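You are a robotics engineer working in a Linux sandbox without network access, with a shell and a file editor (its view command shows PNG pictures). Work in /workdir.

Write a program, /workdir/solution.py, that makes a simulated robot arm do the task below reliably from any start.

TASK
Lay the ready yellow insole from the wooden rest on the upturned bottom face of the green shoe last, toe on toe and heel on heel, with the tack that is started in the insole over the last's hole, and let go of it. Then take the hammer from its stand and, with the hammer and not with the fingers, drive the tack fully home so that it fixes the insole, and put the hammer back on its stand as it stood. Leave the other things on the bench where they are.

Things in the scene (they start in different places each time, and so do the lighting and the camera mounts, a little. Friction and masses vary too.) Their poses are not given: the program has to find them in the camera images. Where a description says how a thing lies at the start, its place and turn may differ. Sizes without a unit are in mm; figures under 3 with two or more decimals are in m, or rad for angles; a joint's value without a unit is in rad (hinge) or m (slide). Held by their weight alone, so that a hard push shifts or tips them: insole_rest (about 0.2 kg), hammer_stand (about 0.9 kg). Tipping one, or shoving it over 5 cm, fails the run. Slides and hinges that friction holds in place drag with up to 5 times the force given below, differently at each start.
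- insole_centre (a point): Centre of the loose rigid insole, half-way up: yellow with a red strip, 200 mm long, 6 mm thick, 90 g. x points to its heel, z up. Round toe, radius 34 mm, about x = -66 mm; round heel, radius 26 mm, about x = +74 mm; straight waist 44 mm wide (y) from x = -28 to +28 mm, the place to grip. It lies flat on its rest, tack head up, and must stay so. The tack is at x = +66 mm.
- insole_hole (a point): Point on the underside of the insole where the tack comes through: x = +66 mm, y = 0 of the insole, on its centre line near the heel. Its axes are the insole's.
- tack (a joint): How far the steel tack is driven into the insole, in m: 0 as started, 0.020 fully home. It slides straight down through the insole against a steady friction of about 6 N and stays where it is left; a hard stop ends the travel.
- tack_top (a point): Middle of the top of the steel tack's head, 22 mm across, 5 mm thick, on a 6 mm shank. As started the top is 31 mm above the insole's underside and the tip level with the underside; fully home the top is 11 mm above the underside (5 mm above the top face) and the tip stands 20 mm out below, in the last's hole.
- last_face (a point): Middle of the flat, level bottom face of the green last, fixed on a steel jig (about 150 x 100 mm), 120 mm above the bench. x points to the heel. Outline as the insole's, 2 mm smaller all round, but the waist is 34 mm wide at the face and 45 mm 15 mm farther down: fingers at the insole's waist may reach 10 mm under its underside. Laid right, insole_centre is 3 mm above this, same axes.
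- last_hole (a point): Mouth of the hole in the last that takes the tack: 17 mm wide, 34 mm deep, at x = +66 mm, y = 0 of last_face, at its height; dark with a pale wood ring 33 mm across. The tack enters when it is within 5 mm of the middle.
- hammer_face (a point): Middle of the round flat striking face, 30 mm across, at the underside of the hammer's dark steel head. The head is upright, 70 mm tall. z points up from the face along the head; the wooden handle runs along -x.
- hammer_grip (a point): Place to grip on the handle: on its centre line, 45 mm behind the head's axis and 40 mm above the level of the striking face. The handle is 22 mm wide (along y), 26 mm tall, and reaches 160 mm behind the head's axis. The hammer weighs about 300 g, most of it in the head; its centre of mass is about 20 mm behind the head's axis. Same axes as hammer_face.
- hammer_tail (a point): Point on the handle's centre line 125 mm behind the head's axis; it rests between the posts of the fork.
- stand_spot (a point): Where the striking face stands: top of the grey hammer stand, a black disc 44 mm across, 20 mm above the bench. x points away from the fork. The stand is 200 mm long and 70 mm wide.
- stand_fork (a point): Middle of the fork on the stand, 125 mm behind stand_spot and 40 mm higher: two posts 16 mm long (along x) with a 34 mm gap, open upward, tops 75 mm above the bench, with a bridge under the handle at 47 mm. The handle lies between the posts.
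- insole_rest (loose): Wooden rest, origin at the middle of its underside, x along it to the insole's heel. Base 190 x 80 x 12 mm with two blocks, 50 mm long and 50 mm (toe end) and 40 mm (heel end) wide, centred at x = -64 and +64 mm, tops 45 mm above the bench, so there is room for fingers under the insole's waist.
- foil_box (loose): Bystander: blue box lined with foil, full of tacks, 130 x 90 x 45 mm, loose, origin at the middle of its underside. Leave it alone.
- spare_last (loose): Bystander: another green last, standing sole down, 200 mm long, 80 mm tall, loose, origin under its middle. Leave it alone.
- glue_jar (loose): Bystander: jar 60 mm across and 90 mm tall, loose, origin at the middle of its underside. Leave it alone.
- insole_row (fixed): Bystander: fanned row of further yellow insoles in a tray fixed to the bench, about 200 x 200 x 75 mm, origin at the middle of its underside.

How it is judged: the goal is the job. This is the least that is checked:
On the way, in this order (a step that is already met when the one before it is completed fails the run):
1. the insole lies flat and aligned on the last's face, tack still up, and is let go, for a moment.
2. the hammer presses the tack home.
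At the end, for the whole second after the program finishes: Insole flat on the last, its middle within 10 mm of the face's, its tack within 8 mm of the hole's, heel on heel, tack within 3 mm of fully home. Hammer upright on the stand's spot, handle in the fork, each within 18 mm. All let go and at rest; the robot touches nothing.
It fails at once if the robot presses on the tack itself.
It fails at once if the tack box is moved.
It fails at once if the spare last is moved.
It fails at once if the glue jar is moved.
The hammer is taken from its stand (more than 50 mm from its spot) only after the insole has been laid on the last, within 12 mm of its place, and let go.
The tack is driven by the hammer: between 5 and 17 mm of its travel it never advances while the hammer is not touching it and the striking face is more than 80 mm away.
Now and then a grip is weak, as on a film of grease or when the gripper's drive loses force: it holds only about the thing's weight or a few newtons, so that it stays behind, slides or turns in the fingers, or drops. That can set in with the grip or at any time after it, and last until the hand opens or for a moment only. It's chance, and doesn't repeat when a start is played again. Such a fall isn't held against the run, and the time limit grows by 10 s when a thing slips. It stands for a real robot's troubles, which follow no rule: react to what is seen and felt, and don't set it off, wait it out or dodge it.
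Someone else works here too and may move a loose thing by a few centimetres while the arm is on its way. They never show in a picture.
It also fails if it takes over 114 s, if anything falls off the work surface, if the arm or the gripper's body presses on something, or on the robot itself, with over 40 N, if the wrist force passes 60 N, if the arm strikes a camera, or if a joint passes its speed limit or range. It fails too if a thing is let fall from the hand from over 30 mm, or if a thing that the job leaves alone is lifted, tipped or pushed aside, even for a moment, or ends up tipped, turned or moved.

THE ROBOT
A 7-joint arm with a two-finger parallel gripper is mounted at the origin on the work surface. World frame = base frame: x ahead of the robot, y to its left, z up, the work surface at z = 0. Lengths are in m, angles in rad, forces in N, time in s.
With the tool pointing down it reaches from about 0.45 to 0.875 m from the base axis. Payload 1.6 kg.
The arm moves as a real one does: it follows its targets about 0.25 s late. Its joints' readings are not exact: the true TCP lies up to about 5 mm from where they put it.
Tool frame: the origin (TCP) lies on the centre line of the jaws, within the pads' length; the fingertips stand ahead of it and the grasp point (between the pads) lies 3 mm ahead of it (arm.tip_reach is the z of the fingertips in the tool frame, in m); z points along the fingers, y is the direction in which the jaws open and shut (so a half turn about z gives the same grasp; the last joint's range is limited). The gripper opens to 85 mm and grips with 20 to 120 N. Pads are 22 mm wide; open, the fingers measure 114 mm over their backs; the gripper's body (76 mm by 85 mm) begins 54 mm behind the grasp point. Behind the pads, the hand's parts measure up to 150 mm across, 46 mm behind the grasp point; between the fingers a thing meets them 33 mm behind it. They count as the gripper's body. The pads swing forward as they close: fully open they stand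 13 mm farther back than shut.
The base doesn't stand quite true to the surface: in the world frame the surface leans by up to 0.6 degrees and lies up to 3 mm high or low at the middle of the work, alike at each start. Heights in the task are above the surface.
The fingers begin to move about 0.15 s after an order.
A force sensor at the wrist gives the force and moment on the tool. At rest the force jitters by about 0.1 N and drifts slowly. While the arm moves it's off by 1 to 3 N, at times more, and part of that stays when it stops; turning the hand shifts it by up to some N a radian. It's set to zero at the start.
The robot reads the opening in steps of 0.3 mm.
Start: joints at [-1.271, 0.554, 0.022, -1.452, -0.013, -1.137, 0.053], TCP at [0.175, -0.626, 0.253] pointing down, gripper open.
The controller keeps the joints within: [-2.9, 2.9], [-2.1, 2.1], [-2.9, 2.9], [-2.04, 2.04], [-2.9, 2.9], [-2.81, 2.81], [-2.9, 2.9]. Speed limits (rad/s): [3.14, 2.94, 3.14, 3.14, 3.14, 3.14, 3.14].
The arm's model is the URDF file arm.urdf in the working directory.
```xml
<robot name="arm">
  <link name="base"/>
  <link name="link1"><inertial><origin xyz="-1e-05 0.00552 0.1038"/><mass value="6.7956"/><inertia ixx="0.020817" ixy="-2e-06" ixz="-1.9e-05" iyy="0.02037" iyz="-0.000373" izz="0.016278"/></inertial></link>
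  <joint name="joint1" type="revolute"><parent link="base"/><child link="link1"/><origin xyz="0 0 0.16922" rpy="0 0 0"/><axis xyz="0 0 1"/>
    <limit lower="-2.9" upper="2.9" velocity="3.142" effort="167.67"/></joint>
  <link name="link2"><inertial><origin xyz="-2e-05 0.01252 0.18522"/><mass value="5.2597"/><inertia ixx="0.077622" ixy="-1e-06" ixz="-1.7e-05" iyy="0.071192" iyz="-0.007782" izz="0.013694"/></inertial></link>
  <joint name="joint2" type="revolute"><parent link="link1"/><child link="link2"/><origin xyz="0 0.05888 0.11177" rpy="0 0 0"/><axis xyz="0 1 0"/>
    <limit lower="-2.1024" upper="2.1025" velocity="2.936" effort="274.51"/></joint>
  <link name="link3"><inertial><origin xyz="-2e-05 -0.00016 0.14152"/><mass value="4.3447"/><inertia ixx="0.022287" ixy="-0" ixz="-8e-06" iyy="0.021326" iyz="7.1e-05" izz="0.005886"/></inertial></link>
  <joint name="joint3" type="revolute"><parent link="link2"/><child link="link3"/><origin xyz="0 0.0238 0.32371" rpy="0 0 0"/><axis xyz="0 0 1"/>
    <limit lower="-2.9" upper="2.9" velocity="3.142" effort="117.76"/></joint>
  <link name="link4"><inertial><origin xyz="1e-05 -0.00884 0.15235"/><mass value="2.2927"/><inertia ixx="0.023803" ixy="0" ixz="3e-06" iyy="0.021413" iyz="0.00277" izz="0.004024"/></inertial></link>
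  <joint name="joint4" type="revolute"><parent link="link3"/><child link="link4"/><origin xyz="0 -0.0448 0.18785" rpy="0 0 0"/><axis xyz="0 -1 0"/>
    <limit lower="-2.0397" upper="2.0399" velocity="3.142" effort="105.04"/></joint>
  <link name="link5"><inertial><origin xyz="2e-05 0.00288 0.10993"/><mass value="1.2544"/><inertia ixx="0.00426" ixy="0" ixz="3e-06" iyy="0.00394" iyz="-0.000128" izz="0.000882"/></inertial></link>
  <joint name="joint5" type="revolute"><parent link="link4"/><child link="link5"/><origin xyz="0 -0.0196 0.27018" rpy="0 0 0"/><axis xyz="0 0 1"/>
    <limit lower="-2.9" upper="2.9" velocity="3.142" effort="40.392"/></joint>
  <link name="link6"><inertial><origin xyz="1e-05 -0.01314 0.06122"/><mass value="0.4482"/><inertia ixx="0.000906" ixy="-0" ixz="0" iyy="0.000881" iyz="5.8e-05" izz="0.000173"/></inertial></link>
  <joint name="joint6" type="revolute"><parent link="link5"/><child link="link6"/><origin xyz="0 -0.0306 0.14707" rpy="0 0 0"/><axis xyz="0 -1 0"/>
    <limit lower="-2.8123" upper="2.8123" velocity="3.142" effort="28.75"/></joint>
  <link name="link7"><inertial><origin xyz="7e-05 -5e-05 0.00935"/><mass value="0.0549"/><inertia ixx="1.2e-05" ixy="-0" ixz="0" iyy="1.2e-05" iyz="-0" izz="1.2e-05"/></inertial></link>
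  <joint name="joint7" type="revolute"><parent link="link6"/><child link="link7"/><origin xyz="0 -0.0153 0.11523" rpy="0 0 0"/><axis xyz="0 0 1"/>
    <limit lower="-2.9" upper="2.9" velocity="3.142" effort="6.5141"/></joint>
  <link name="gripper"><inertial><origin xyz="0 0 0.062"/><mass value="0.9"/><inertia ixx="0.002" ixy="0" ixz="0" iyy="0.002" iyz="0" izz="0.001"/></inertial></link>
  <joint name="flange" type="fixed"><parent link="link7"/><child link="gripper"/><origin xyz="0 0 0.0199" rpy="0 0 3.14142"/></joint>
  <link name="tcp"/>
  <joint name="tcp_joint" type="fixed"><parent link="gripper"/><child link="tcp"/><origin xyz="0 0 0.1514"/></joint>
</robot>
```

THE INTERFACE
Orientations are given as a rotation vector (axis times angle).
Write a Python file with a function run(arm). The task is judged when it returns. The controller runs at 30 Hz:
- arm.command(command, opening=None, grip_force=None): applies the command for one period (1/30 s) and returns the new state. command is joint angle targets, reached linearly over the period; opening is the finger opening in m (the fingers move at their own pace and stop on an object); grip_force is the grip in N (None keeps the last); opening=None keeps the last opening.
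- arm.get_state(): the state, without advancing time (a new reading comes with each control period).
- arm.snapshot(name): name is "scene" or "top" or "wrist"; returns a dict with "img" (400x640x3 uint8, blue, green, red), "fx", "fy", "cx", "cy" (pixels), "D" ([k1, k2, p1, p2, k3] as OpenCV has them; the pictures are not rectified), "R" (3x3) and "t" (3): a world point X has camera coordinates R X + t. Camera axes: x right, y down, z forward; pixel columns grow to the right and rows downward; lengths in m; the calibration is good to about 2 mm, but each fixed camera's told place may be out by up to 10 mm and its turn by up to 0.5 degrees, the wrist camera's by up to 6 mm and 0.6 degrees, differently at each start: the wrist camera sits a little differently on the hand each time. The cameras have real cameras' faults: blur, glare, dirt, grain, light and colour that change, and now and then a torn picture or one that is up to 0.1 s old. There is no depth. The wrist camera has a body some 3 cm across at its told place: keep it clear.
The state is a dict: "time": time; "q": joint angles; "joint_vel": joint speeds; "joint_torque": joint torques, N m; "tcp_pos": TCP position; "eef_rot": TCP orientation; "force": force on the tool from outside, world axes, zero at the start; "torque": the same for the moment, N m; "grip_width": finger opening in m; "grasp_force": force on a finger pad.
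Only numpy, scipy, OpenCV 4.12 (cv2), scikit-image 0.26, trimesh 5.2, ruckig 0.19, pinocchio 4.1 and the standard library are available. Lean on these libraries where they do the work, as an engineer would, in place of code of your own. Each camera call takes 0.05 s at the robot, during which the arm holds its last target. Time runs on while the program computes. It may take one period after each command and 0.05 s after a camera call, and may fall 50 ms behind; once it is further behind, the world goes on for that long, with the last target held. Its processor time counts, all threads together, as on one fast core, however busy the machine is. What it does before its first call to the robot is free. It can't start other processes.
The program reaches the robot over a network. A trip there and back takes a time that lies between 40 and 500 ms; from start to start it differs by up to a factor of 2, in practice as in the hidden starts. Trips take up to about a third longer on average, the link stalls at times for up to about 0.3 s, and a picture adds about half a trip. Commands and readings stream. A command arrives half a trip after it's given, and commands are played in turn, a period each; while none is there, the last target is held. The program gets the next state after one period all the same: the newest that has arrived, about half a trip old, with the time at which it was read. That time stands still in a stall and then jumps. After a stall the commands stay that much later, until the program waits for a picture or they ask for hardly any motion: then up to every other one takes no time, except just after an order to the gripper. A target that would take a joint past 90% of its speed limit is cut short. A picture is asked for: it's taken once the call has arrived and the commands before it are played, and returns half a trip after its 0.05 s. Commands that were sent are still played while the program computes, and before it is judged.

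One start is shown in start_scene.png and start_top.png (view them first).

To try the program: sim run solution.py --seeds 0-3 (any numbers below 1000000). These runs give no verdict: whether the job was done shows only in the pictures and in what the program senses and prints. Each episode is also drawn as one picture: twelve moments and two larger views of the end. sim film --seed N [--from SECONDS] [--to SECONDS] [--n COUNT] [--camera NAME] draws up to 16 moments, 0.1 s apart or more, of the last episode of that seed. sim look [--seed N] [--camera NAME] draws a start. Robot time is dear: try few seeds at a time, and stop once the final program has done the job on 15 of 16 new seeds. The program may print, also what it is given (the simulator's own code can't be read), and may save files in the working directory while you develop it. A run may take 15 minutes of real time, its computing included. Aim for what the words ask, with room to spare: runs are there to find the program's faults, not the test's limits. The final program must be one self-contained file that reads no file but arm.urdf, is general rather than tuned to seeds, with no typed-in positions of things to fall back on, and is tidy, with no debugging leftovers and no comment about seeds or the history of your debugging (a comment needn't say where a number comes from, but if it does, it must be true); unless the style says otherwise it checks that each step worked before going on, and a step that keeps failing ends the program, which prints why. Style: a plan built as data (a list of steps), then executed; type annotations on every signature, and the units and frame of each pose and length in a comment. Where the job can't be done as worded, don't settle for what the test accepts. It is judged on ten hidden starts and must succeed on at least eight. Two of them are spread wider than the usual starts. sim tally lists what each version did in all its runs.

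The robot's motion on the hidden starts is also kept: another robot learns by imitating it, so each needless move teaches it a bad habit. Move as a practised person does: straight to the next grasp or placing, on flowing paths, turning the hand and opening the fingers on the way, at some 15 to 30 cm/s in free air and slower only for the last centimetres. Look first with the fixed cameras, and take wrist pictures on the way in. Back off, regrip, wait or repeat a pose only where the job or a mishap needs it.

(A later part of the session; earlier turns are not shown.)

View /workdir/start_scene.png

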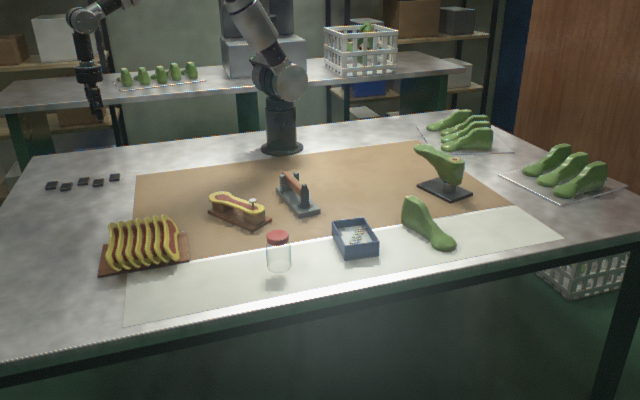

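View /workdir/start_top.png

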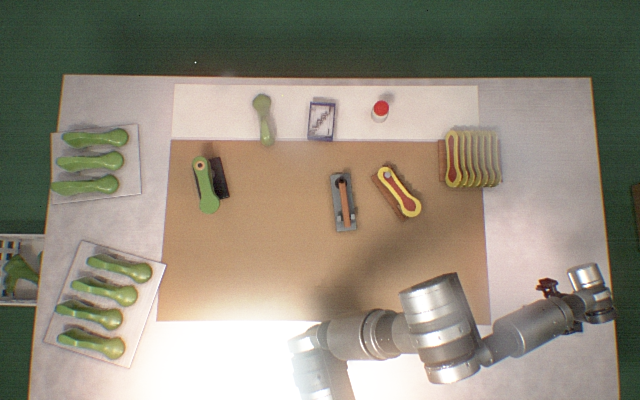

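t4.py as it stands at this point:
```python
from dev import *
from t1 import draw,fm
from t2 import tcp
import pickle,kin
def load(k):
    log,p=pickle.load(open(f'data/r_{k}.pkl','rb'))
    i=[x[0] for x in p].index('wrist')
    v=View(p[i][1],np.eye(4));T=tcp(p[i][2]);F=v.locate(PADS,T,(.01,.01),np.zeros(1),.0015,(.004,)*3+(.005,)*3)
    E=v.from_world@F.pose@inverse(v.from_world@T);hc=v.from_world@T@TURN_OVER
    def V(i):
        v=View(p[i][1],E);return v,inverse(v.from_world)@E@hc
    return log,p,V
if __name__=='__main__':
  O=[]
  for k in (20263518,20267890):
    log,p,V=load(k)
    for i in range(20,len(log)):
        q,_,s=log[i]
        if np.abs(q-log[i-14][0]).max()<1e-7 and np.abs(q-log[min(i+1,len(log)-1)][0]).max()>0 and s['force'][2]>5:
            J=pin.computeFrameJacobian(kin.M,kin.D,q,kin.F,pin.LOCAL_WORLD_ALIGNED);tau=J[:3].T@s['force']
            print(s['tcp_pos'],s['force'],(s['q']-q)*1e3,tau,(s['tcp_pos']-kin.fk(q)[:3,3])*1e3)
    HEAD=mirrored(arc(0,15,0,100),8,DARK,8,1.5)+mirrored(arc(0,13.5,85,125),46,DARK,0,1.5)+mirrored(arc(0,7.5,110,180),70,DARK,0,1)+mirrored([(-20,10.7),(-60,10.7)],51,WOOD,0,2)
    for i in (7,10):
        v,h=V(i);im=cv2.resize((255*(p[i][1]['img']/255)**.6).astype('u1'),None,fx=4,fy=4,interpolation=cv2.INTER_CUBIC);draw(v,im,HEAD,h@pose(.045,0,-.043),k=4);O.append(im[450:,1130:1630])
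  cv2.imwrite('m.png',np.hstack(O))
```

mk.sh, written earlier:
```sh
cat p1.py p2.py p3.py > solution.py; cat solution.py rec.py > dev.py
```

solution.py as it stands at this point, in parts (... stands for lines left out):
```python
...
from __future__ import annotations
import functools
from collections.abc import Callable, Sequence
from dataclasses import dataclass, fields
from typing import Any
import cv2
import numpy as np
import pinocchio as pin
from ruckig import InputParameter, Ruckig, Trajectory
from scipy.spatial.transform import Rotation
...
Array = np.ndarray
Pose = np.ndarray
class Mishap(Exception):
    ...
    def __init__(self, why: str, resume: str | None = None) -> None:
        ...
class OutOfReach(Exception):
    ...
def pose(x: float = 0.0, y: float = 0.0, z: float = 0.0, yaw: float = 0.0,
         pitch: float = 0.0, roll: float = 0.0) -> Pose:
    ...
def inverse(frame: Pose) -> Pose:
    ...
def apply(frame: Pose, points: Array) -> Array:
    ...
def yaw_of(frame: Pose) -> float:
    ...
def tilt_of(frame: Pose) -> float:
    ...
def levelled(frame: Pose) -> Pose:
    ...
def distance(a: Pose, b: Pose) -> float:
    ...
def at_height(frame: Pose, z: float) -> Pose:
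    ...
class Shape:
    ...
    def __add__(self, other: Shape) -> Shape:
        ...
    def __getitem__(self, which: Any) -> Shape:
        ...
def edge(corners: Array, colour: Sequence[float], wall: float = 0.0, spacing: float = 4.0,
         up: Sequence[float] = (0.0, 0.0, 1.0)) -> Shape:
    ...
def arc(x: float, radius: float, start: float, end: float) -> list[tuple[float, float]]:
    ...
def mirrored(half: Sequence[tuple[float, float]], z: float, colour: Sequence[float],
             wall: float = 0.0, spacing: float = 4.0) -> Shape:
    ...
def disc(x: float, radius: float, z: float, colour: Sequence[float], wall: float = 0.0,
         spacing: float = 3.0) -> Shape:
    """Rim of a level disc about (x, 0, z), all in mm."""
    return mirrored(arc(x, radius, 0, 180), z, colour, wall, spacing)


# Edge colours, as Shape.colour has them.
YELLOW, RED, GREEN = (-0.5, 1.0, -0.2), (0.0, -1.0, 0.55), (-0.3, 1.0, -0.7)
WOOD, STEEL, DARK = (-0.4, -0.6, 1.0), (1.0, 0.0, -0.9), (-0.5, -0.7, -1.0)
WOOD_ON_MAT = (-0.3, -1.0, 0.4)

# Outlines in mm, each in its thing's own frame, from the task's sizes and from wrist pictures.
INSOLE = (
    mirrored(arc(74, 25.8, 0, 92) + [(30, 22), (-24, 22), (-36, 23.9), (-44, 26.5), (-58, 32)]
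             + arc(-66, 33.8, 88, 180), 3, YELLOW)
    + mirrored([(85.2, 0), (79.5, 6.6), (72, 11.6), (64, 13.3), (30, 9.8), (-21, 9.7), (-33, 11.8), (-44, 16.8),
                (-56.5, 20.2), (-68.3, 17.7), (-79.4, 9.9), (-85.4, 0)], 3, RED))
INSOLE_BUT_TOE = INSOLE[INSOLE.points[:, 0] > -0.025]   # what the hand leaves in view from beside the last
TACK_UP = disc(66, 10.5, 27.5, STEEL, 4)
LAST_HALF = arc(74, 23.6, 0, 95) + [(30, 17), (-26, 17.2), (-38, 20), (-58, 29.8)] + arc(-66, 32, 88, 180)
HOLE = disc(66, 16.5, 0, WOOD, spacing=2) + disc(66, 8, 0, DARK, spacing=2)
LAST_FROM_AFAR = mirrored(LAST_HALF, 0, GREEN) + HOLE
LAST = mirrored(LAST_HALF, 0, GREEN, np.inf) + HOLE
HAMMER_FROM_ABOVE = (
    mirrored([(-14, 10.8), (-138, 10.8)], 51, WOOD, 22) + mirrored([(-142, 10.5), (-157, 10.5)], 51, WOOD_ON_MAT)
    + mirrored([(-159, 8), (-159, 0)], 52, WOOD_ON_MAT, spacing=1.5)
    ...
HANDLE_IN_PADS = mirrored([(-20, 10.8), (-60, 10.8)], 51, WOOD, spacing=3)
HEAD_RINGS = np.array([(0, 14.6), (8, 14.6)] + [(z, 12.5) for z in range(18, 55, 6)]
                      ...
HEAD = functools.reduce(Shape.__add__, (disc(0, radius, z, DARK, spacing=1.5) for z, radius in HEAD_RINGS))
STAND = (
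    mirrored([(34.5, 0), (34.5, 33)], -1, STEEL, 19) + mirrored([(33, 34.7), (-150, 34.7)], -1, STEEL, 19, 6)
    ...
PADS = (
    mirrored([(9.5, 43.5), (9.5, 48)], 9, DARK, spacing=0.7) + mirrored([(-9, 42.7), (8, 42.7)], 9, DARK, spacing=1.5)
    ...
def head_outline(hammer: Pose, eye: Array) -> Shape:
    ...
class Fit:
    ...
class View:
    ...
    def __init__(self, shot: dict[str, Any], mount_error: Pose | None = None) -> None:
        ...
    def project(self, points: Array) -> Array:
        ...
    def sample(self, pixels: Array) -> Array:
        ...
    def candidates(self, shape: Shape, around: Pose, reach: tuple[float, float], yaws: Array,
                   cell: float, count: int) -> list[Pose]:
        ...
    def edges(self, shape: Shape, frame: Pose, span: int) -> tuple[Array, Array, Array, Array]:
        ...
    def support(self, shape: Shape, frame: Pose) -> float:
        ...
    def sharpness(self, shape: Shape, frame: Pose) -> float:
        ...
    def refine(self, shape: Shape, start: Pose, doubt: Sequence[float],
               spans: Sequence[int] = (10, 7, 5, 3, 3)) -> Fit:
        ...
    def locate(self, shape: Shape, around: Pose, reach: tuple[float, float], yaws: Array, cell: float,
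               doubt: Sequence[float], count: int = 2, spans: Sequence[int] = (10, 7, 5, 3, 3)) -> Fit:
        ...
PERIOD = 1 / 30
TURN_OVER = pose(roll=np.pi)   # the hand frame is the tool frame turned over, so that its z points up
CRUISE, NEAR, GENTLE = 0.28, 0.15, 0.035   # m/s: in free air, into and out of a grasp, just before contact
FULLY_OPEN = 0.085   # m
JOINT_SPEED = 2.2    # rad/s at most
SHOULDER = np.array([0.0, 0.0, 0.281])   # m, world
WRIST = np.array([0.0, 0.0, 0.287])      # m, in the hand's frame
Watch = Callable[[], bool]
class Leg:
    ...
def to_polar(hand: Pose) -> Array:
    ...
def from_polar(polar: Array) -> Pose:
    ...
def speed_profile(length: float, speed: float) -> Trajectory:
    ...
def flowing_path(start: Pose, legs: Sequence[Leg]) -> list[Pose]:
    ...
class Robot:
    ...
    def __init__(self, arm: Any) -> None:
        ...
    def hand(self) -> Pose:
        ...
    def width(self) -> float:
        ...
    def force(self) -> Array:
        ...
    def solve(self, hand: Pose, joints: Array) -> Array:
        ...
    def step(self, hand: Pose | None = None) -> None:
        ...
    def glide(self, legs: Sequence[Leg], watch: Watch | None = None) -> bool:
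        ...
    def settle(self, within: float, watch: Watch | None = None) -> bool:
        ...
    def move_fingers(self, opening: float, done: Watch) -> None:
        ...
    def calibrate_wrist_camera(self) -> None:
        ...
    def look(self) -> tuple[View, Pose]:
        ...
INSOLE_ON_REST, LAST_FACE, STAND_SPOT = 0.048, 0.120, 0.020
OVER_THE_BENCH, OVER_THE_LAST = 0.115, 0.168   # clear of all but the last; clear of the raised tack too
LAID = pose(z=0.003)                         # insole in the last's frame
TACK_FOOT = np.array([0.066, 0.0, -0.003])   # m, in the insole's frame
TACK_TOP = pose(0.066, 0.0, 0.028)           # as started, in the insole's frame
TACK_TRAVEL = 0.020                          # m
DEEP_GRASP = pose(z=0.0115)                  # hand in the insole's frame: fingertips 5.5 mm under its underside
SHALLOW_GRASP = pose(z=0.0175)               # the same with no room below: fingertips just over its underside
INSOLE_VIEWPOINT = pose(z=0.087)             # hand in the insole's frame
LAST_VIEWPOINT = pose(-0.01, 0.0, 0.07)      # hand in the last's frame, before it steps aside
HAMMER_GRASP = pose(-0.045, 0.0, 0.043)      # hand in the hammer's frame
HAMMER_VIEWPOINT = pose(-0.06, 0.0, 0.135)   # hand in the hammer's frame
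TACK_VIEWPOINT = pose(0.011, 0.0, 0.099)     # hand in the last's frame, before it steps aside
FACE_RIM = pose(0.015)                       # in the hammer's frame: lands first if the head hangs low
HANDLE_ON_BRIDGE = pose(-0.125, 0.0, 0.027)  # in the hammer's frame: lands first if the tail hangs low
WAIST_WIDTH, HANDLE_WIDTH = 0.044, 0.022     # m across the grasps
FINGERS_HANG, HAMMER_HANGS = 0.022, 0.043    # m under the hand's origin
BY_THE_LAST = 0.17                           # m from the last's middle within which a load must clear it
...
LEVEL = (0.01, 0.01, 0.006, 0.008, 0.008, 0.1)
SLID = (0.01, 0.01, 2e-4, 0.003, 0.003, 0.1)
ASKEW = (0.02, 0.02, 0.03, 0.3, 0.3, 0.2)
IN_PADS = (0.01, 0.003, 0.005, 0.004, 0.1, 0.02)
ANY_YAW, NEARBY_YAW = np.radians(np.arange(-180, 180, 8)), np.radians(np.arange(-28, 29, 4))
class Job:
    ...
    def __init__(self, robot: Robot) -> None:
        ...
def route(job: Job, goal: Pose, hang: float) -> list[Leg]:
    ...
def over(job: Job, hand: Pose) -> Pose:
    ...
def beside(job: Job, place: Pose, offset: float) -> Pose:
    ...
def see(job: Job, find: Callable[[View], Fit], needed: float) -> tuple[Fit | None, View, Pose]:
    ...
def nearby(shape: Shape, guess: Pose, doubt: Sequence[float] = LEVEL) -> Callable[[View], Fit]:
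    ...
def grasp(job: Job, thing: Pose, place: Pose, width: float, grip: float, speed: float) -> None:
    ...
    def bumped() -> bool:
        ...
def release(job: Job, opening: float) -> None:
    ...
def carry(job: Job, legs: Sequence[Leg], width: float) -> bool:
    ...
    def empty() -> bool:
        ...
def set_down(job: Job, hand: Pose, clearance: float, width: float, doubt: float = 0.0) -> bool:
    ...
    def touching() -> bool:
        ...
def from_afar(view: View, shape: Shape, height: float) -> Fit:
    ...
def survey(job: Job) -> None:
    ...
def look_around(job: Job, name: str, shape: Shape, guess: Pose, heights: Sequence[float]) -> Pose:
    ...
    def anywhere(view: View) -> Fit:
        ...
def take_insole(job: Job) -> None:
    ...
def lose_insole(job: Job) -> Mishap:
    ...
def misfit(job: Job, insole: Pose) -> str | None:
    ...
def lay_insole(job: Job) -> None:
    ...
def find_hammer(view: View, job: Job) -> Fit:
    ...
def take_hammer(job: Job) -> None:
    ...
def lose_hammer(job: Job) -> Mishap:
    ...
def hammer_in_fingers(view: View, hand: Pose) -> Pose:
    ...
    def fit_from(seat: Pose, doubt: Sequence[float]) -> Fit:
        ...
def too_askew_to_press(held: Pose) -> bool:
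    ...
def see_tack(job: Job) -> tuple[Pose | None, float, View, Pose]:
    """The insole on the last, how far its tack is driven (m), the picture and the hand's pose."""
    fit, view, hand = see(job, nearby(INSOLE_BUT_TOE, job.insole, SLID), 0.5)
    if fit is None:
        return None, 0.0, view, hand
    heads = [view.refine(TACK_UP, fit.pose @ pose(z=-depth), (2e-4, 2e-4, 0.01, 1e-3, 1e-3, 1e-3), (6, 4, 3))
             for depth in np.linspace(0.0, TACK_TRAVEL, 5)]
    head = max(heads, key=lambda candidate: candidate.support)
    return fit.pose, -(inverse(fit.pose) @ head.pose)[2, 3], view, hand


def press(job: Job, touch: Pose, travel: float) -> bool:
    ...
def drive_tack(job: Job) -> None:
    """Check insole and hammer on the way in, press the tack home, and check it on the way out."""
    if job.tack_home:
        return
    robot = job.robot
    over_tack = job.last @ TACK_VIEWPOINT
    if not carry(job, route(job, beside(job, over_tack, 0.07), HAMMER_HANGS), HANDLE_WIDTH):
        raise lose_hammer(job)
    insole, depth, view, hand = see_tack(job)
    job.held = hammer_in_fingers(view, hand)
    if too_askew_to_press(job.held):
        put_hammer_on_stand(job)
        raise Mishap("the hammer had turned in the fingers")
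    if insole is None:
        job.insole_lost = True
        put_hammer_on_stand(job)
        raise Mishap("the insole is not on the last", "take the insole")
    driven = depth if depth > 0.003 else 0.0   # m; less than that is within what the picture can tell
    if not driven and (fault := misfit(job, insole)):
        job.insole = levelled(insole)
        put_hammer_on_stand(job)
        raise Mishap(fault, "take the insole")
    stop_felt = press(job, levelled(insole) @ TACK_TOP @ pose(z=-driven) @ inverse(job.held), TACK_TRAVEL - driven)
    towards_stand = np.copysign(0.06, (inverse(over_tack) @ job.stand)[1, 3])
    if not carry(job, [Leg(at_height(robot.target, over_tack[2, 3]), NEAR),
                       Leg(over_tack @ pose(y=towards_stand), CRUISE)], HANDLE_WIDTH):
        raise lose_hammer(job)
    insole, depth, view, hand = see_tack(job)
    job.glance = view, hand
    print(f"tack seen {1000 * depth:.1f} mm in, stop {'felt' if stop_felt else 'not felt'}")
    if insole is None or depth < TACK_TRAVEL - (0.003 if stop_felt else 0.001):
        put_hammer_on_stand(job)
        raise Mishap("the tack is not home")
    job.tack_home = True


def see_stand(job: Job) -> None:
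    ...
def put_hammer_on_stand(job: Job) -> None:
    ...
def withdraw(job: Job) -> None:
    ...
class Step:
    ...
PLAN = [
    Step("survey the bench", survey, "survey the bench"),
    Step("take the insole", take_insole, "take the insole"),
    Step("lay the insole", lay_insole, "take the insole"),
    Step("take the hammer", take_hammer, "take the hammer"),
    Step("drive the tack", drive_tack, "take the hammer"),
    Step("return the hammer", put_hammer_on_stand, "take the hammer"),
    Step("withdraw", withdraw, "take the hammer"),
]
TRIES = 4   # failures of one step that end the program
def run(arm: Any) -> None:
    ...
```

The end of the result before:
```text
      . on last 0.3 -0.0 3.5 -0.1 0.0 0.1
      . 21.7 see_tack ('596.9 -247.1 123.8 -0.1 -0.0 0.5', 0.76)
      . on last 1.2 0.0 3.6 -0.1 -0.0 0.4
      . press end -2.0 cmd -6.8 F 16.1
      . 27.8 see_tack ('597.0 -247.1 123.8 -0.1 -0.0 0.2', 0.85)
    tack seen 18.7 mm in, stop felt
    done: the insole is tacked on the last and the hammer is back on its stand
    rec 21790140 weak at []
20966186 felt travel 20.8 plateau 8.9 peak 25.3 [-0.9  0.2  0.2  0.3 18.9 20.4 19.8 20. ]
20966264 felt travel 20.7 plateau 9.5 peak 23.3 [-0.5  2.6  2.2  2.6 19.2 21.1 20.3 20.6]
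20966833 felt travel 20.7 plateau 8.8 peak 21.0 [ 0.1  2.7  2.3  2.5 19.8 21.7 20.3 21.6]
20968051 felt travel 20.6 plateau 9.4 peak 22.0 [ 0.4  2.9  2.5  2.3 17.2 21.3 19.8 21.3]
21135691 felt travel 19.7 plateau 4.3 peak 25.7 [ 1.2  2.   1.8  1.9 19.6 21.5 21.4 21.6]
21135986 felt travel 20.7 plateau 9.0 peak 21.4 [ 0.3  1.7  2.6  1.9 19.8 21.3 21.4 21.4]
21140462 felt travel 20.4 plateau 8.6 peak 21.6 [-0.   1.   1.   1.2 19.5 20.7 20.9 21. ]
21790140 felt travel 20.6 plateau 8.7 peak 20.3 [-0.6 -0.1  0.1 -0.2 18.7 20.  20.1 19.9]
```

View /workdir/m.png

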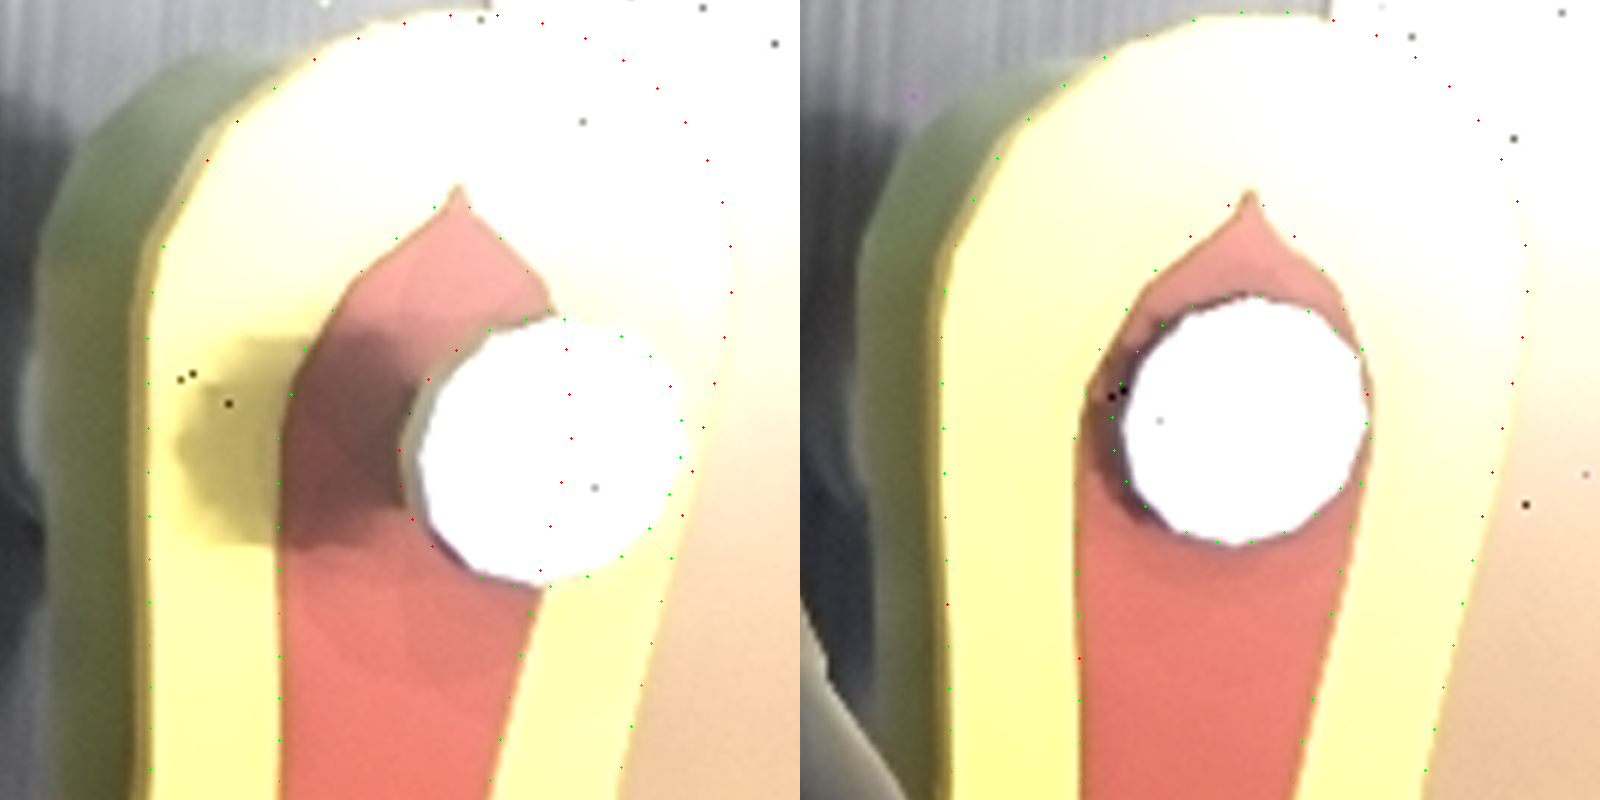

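```bash
cd /workdir; python - <<'E'
def rep(a,b):
    global s
    assert a in s,a
    s=s.replace(a,b)
s=open('p1.py').read()
rep("WOOD_ON_MAT = (-0.3, -1.0, 0.4)","WOOD_ON_MAT, BRIGHT_STEEL = (-0.3, -1.0, 0.4), (1.0, 0.0, -0.3)")
rep("LAST_HALF =","TACK_RIM = disc(66, 10.8, 28, BRIGHT_STEEL)   # the head's top alone, to gauge its height by\nLAST_HALF =")
open('p1.py','w').write(s)
s=open('p3.py').read()
rep("view.refine(TACK_UP, fit.pose","view.refine(TACK_RIM, fit.pose")
rep("depth if depth > 0.003 else","depth if depth > 0.005 else")
open('p3.py','w').write(s)
E
sh mk.sh; sim run solution.py --seeds 200-207 | grep -v -E "drawn|printed"
```

```text
seed 200: ran (34.27 s, 0.31 s of it while the program computed)
  peaks (forces smoothed over 0.04 s; joint_speed as a share of its limit): {'wrist_N': 24.57, 'joint_speed': 0.22}
    tack seen 21.6 mm in, stop felt
    done: the insole is tacked on the last and the hammer is back on its stand
seed 201: ran (31.2 s, 0.31 s of it while the program computed)
  peaks (forces smoothed over 0.04 s; joint_speed as a share of its limit): {'wrist_N': 34.18, 'joint_speed': 0.24}
    tack seen 21.4 mm in, stop felt
    done: the insole is tacked on the last and the hammer is back on its stand
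seed 202: ran (31.62 s, 0.28 s of it while the program computed)
  peaks (forces smoothed over 0.04 s; joint_speed as a share of its limit): {'wrist_N': 22.8, 'joint_speed': 0.19}
    tack seen 19.9 mm in, stop felt
    done: the insole is tacked on the last and the hammer is back on its stand
seed 203: ran (32.81 s, 0.32 s of it while the program computed)
  peaks (forces smoothed over 0.04 s; joint_speed as a share of its limit): {'wrist_N': 24.6, 'joint_speed': 0.28}
    tack seen 21.4 mm in, stop felt
    done: the insole is tacked on the last and the hammer is back on its stand
seed 204: ran (33.36 s, 0.37 s of it while the program computed)
  peaks (forces smoothed over 0.04 s; joint_speed as a share of its limit): {'wrist_N': 22.5, 'joint_speed': 0.41}
    tack seen 20.0 mm in, stop felt
    done: the insole is tacked on the last and the hammer is back on its stand
seed 205: ran (38.24 s, 0.3 s of it while the program computed)
  peaks (forces smoothed over 0.04 s; joint_speed as a share of its limit): {'wrist_N': 38.05, 'joint_speed': 0.35}
    tack seen 21.0 mm in, stop felt
    done: the insole is tacked on the last and the hammer is back on its stand
seed 206: ran (35.72 s, 0.3 s of it while the program computed)
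  peaks (forces smoothed over 0.04 s; joint_speed as a share of its limit): {'wrist_N': 22.49, 'joint_speed': 0.32}
    tack seen 21.8 mm in, stop felt
    done: the insole is tacked on the last and the hammer is back on its stand
seed 207: ran (33.59 s, 0.28 s of it while the program computed)
  peaks (forces smoothed over 0.04 s; joint_speed as a share of its limit): {'wrist_N': 28.93, 'joint_speed': 0.46}
    tack seen 21.3 mm in, stop felt
    done: the insole is tacked on the last and the hammer is back on its stand
8 run
```

```bash
cd /workdir; sim run solution.py --seeds 208-215 | grep -v -E "drawn|printed"; python -c "
import cv2,glob,numpy as np
I=[]
for s in range(200,216):
    im=cv2.imread(glob.glob(f'pics/film_*_{s}.png')[0])[675:];o=np.hstack([cv2.resize(im[:,:600],(300,225)),cv2.resize(im[130:355,730:1090],(360,225))]);I.append(cv2.putText(o,str(s),(5,40),0,.7,(0,0,255),2))
I+=[I[0]*0]*2
cv2.imwrite('m.png',np.vstack([np.hstack(I[i:i+3]) for i in range(0,18,3)]))"; sim tally | tail -8; grep -n -i -E "seed|debug|trace|pickle" solution.py
```

View /workdir/m.png

```text
seed 208: ran (29.6 s, 0.31 s of it while the program computed)
  peaks (forces smoothed over 0.04 s; joint_speed as a share of its limit): {'wrist_N': 19.93, 'joint_speed': 0.24}
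    tack seen 21.2 mm in, stop felt
    done: the insole is tacked on the last and the hammer is back on its stand
seed 209: ran (40.77 s, 0.3 s of it while the program computed)
  peaks (forces smoothed over 0.04 s; joint_speed as a share of its limit): {'wrist_N': 24.55, 'joint_speed': 0.2}
    20.7 s, drive the tack: the hammer slipped from the fingers
    tack seen 21.1 mm in, stop felt
    done: the insole is tacked on the last and the hammer is back on its stand
seed 210: ran (38.44 s, 0.3 s of it while the program computed)
  peaks (forces smoothed over 0.04 s; joint_speed as a share of its limit): {'wrist_N': 21.75, 'joint_speed': 0.16}
    7.7 s, lay the insole: the insole slipped from the fingers
    tack seen 21.7 mm in, stop felt
    done: the insole is tacked on the last and the hammer is back on its stand
seed 211: ran (34.68 s, 0.28 s of it while the program computed)
  peaks (forces smoothed over 0.04 s; joint_speed as a share of its limit): {'wrist_N': 28.6, 'joint_speed': 0.43}
    tack seen 21.3 mm in, stop felt
    done: the insole is tacked on the last and the hammer is back on its stand
seed 212: ran (34.74 s, 0.31 s of it while the program computed)
  peaks (forces smoothed over 0.04 s; joint_speed as a share of its limit): {'wrist_N': 26.14, 'joint_speed': 0.36}
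    tack seen 22.1 mm in, stop felt
    done: the insole is tacked on the last and the hammer is back on its stand
seed 213: ran (33.01 s, 0.31 s of it while the program computed)
  peaks (forces smoothed over 0.04 s; joint_speed as a share of its limit): {'wrist_N': 24.63, 'joint_speed': 0.34}
    tack seen 20.7 mm in, stop felt
    done: the insole is tacked on the last and the hammer is back on its stand
seed 214: ran (14.41 s, 0.32 s of it while the program computed)
  peaks (forces smoothed over 0.04 s; joint_speed as a share of its limit): {'wrist_N': 9.24, 'joint_speed': 0.32}
    10.9 s, lay the insole: the wrist camera does not show the last
    10.9 s, lay the insole: the wrist camera does not show the last
    10.9 s, lay the insole: the wrist camera does not show the last
    10.9 s, lay the insole: the wrist camera does not show the last
    giving up: 'lay the insole' failed 4 times
seed 215: ran (28.79 s, 0.28 s of it while the program computed)
  peaks (forces smoothed over 0.04 s; joint_speed as a share of its limit): {'wrist_N': 23.04, 'joint_speed': 0.33}
    tack seen 21.2 mm in, stop felt
    done: the insole is tacked on the last and the hammer is back on its stand
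8 run
version 6, dev1.py: 3 runs, on seeds 11-13; peak wrist force 26 N, highest fall 112 mm, largest shift of a thing to be left alone 0 mm
version 7, dev1.py: 1 runs, on seeds 14; peak wrist force 9 N, highest fall 0 mm, largest shift of a thing to be left alone 0 mm
version 8, dev1.py: 1 runs, on seeds 9; peak wrist force 12 N, highest fall 0 mm, largest shift of a thing to be left alone 0 mm
version 9, dev1.py: 1 runs, on seeds 9; peak wrist force 34 N, highest fall 0 mm, largest shift of a thing to be left alone 0 mm
version 10, dev1.py: 2 runs, on seeds 15-16; peak wrist force 29 N, highest fall 7 mm, largest shift of a thing to be left alone 0 mm
version 11, solution.py: 16 runs, on seeds 100-115; peak wrist force 38 N, highest fall 0 mm, largest shift of a thing to be left alone 0 mm
version 12, dev.py: 1 runs, on seeds 110; peak wrist force 21 N, highest fall 0 mm, largest shift of a thing to be left alone 0 mm
version 13, solution.py as it stands: 16 runs, on seeds 200-215; peak wrist force 38 N, highest fall 0 mm, largest shift of a thing to be left alone 0 mm
```

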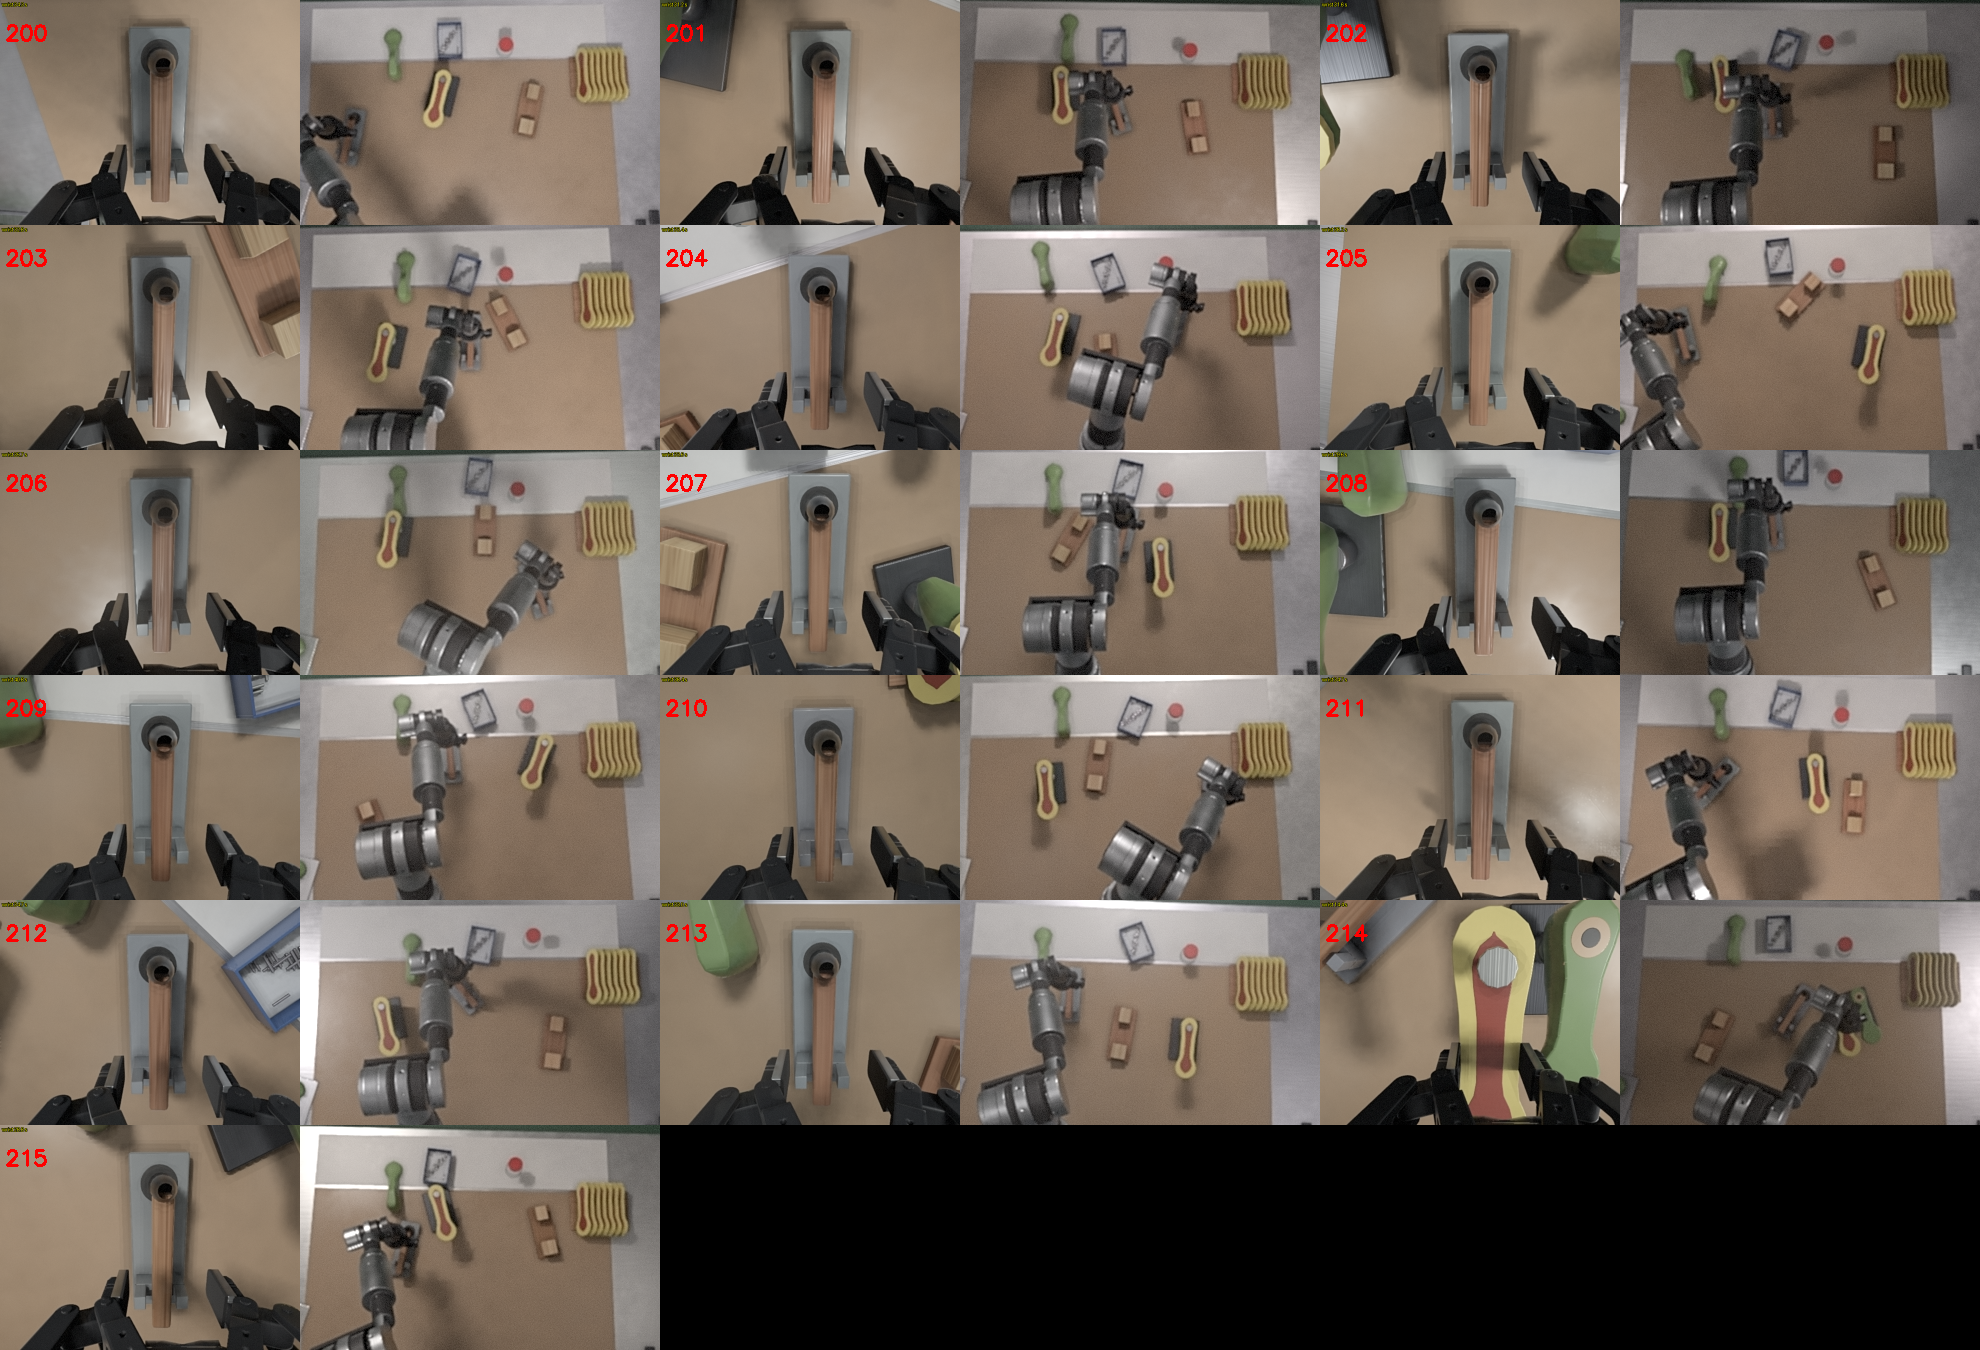

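```bash
cd /workdir; cp solution.py v13.py; sim run dev.py --seeds 214 | tee o.txt | head -12; k=$(grep -o 'rec [0-9]*' o.txt | cut -d' ' -f2); cat > t18.py <<'E'
from t4 import *
import sys
log,p,V=load(sys.argv[1]);i=[j for j,x in enumerate(p) if .04<x[2]['grip_width']<.046][0]
L=levelled(from_afar(View(p[1][1]),LAST_FROM_AFAR,.12).pose);v,h=V(i);im=cv2.resize(p[i][1]['img'],None,fx=2,fy=2)
print(fm(L))
for c in v.candidates(LAST,L,(.045,.045),NEARBY_YAW[5:-5],.002,3):
    f=v.refine(LAST,c,LEVEL);print(fm(c),fm(f.pose),f.support,v.support(HOLE,f.pose))
f=v.locate(LAST,L,(.045,.045),NEARBY_YAW[5:-5],.002,LEVEL);draw(v,im,LAST,f.pose,k=2);cv2.imwrite('m.png',im)
E
python t18.py $k
```

View /workdir/m.png

```text
seed 214: ran (14.29 s, 0.31 s of it while the program computed)
  peaks (forces smoothed over 0.04 s; joint_speed as a share of its limit): {'wrist_N': 9.45, 'joint_speed': 0.32}
  printed:
      . afar 424.5 262.4 48.2 0.0 0.0 -26.1 0.97
      . afar 492.0 -264.0 119.8 -0.0 0.0 18.0 0.98
      . afar 573.5 -60.9 19.9 -0.1 0.0 -31.9 0.8
      . 5.7 take_insole ('430.9 267.6 54.6 0.0 0.1 -25.6', 0.85)
      . 10.9 lay_insole None
    10.9 s, lay the insole: the wrist camera does not show the last
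      . 10.9 lay_insole None
    10.9 s, lay the insole: the wrist camera does not show the last
      . 10.9 lay_insole None
  . afar 492.0 -264.0 119.8 -0.0 0.0 18.0 0.98
[ 492.  -264.   119.8    0.    -0.    18. ]
[ 503.5 -254.   119.8    0.    -0.    18. ] [ 502.7 -246.6  131.9   -0.     0.1   18.1] 0.24087591240875914 0.24358974358974358
[ 522.5 -247.8  119.8    0.    -0.    26. ] [ 524.1 -246.5  123.6    0.     0.    27.1] 0.08791208791208792 0.13513513513513514
[ 494.  -257.1  119.8    0.    -0.    18. ] [ 494.8 -258.1  118.3    0.    -0.    19.6] 0.18309859154929578 0.11538461538461539
```

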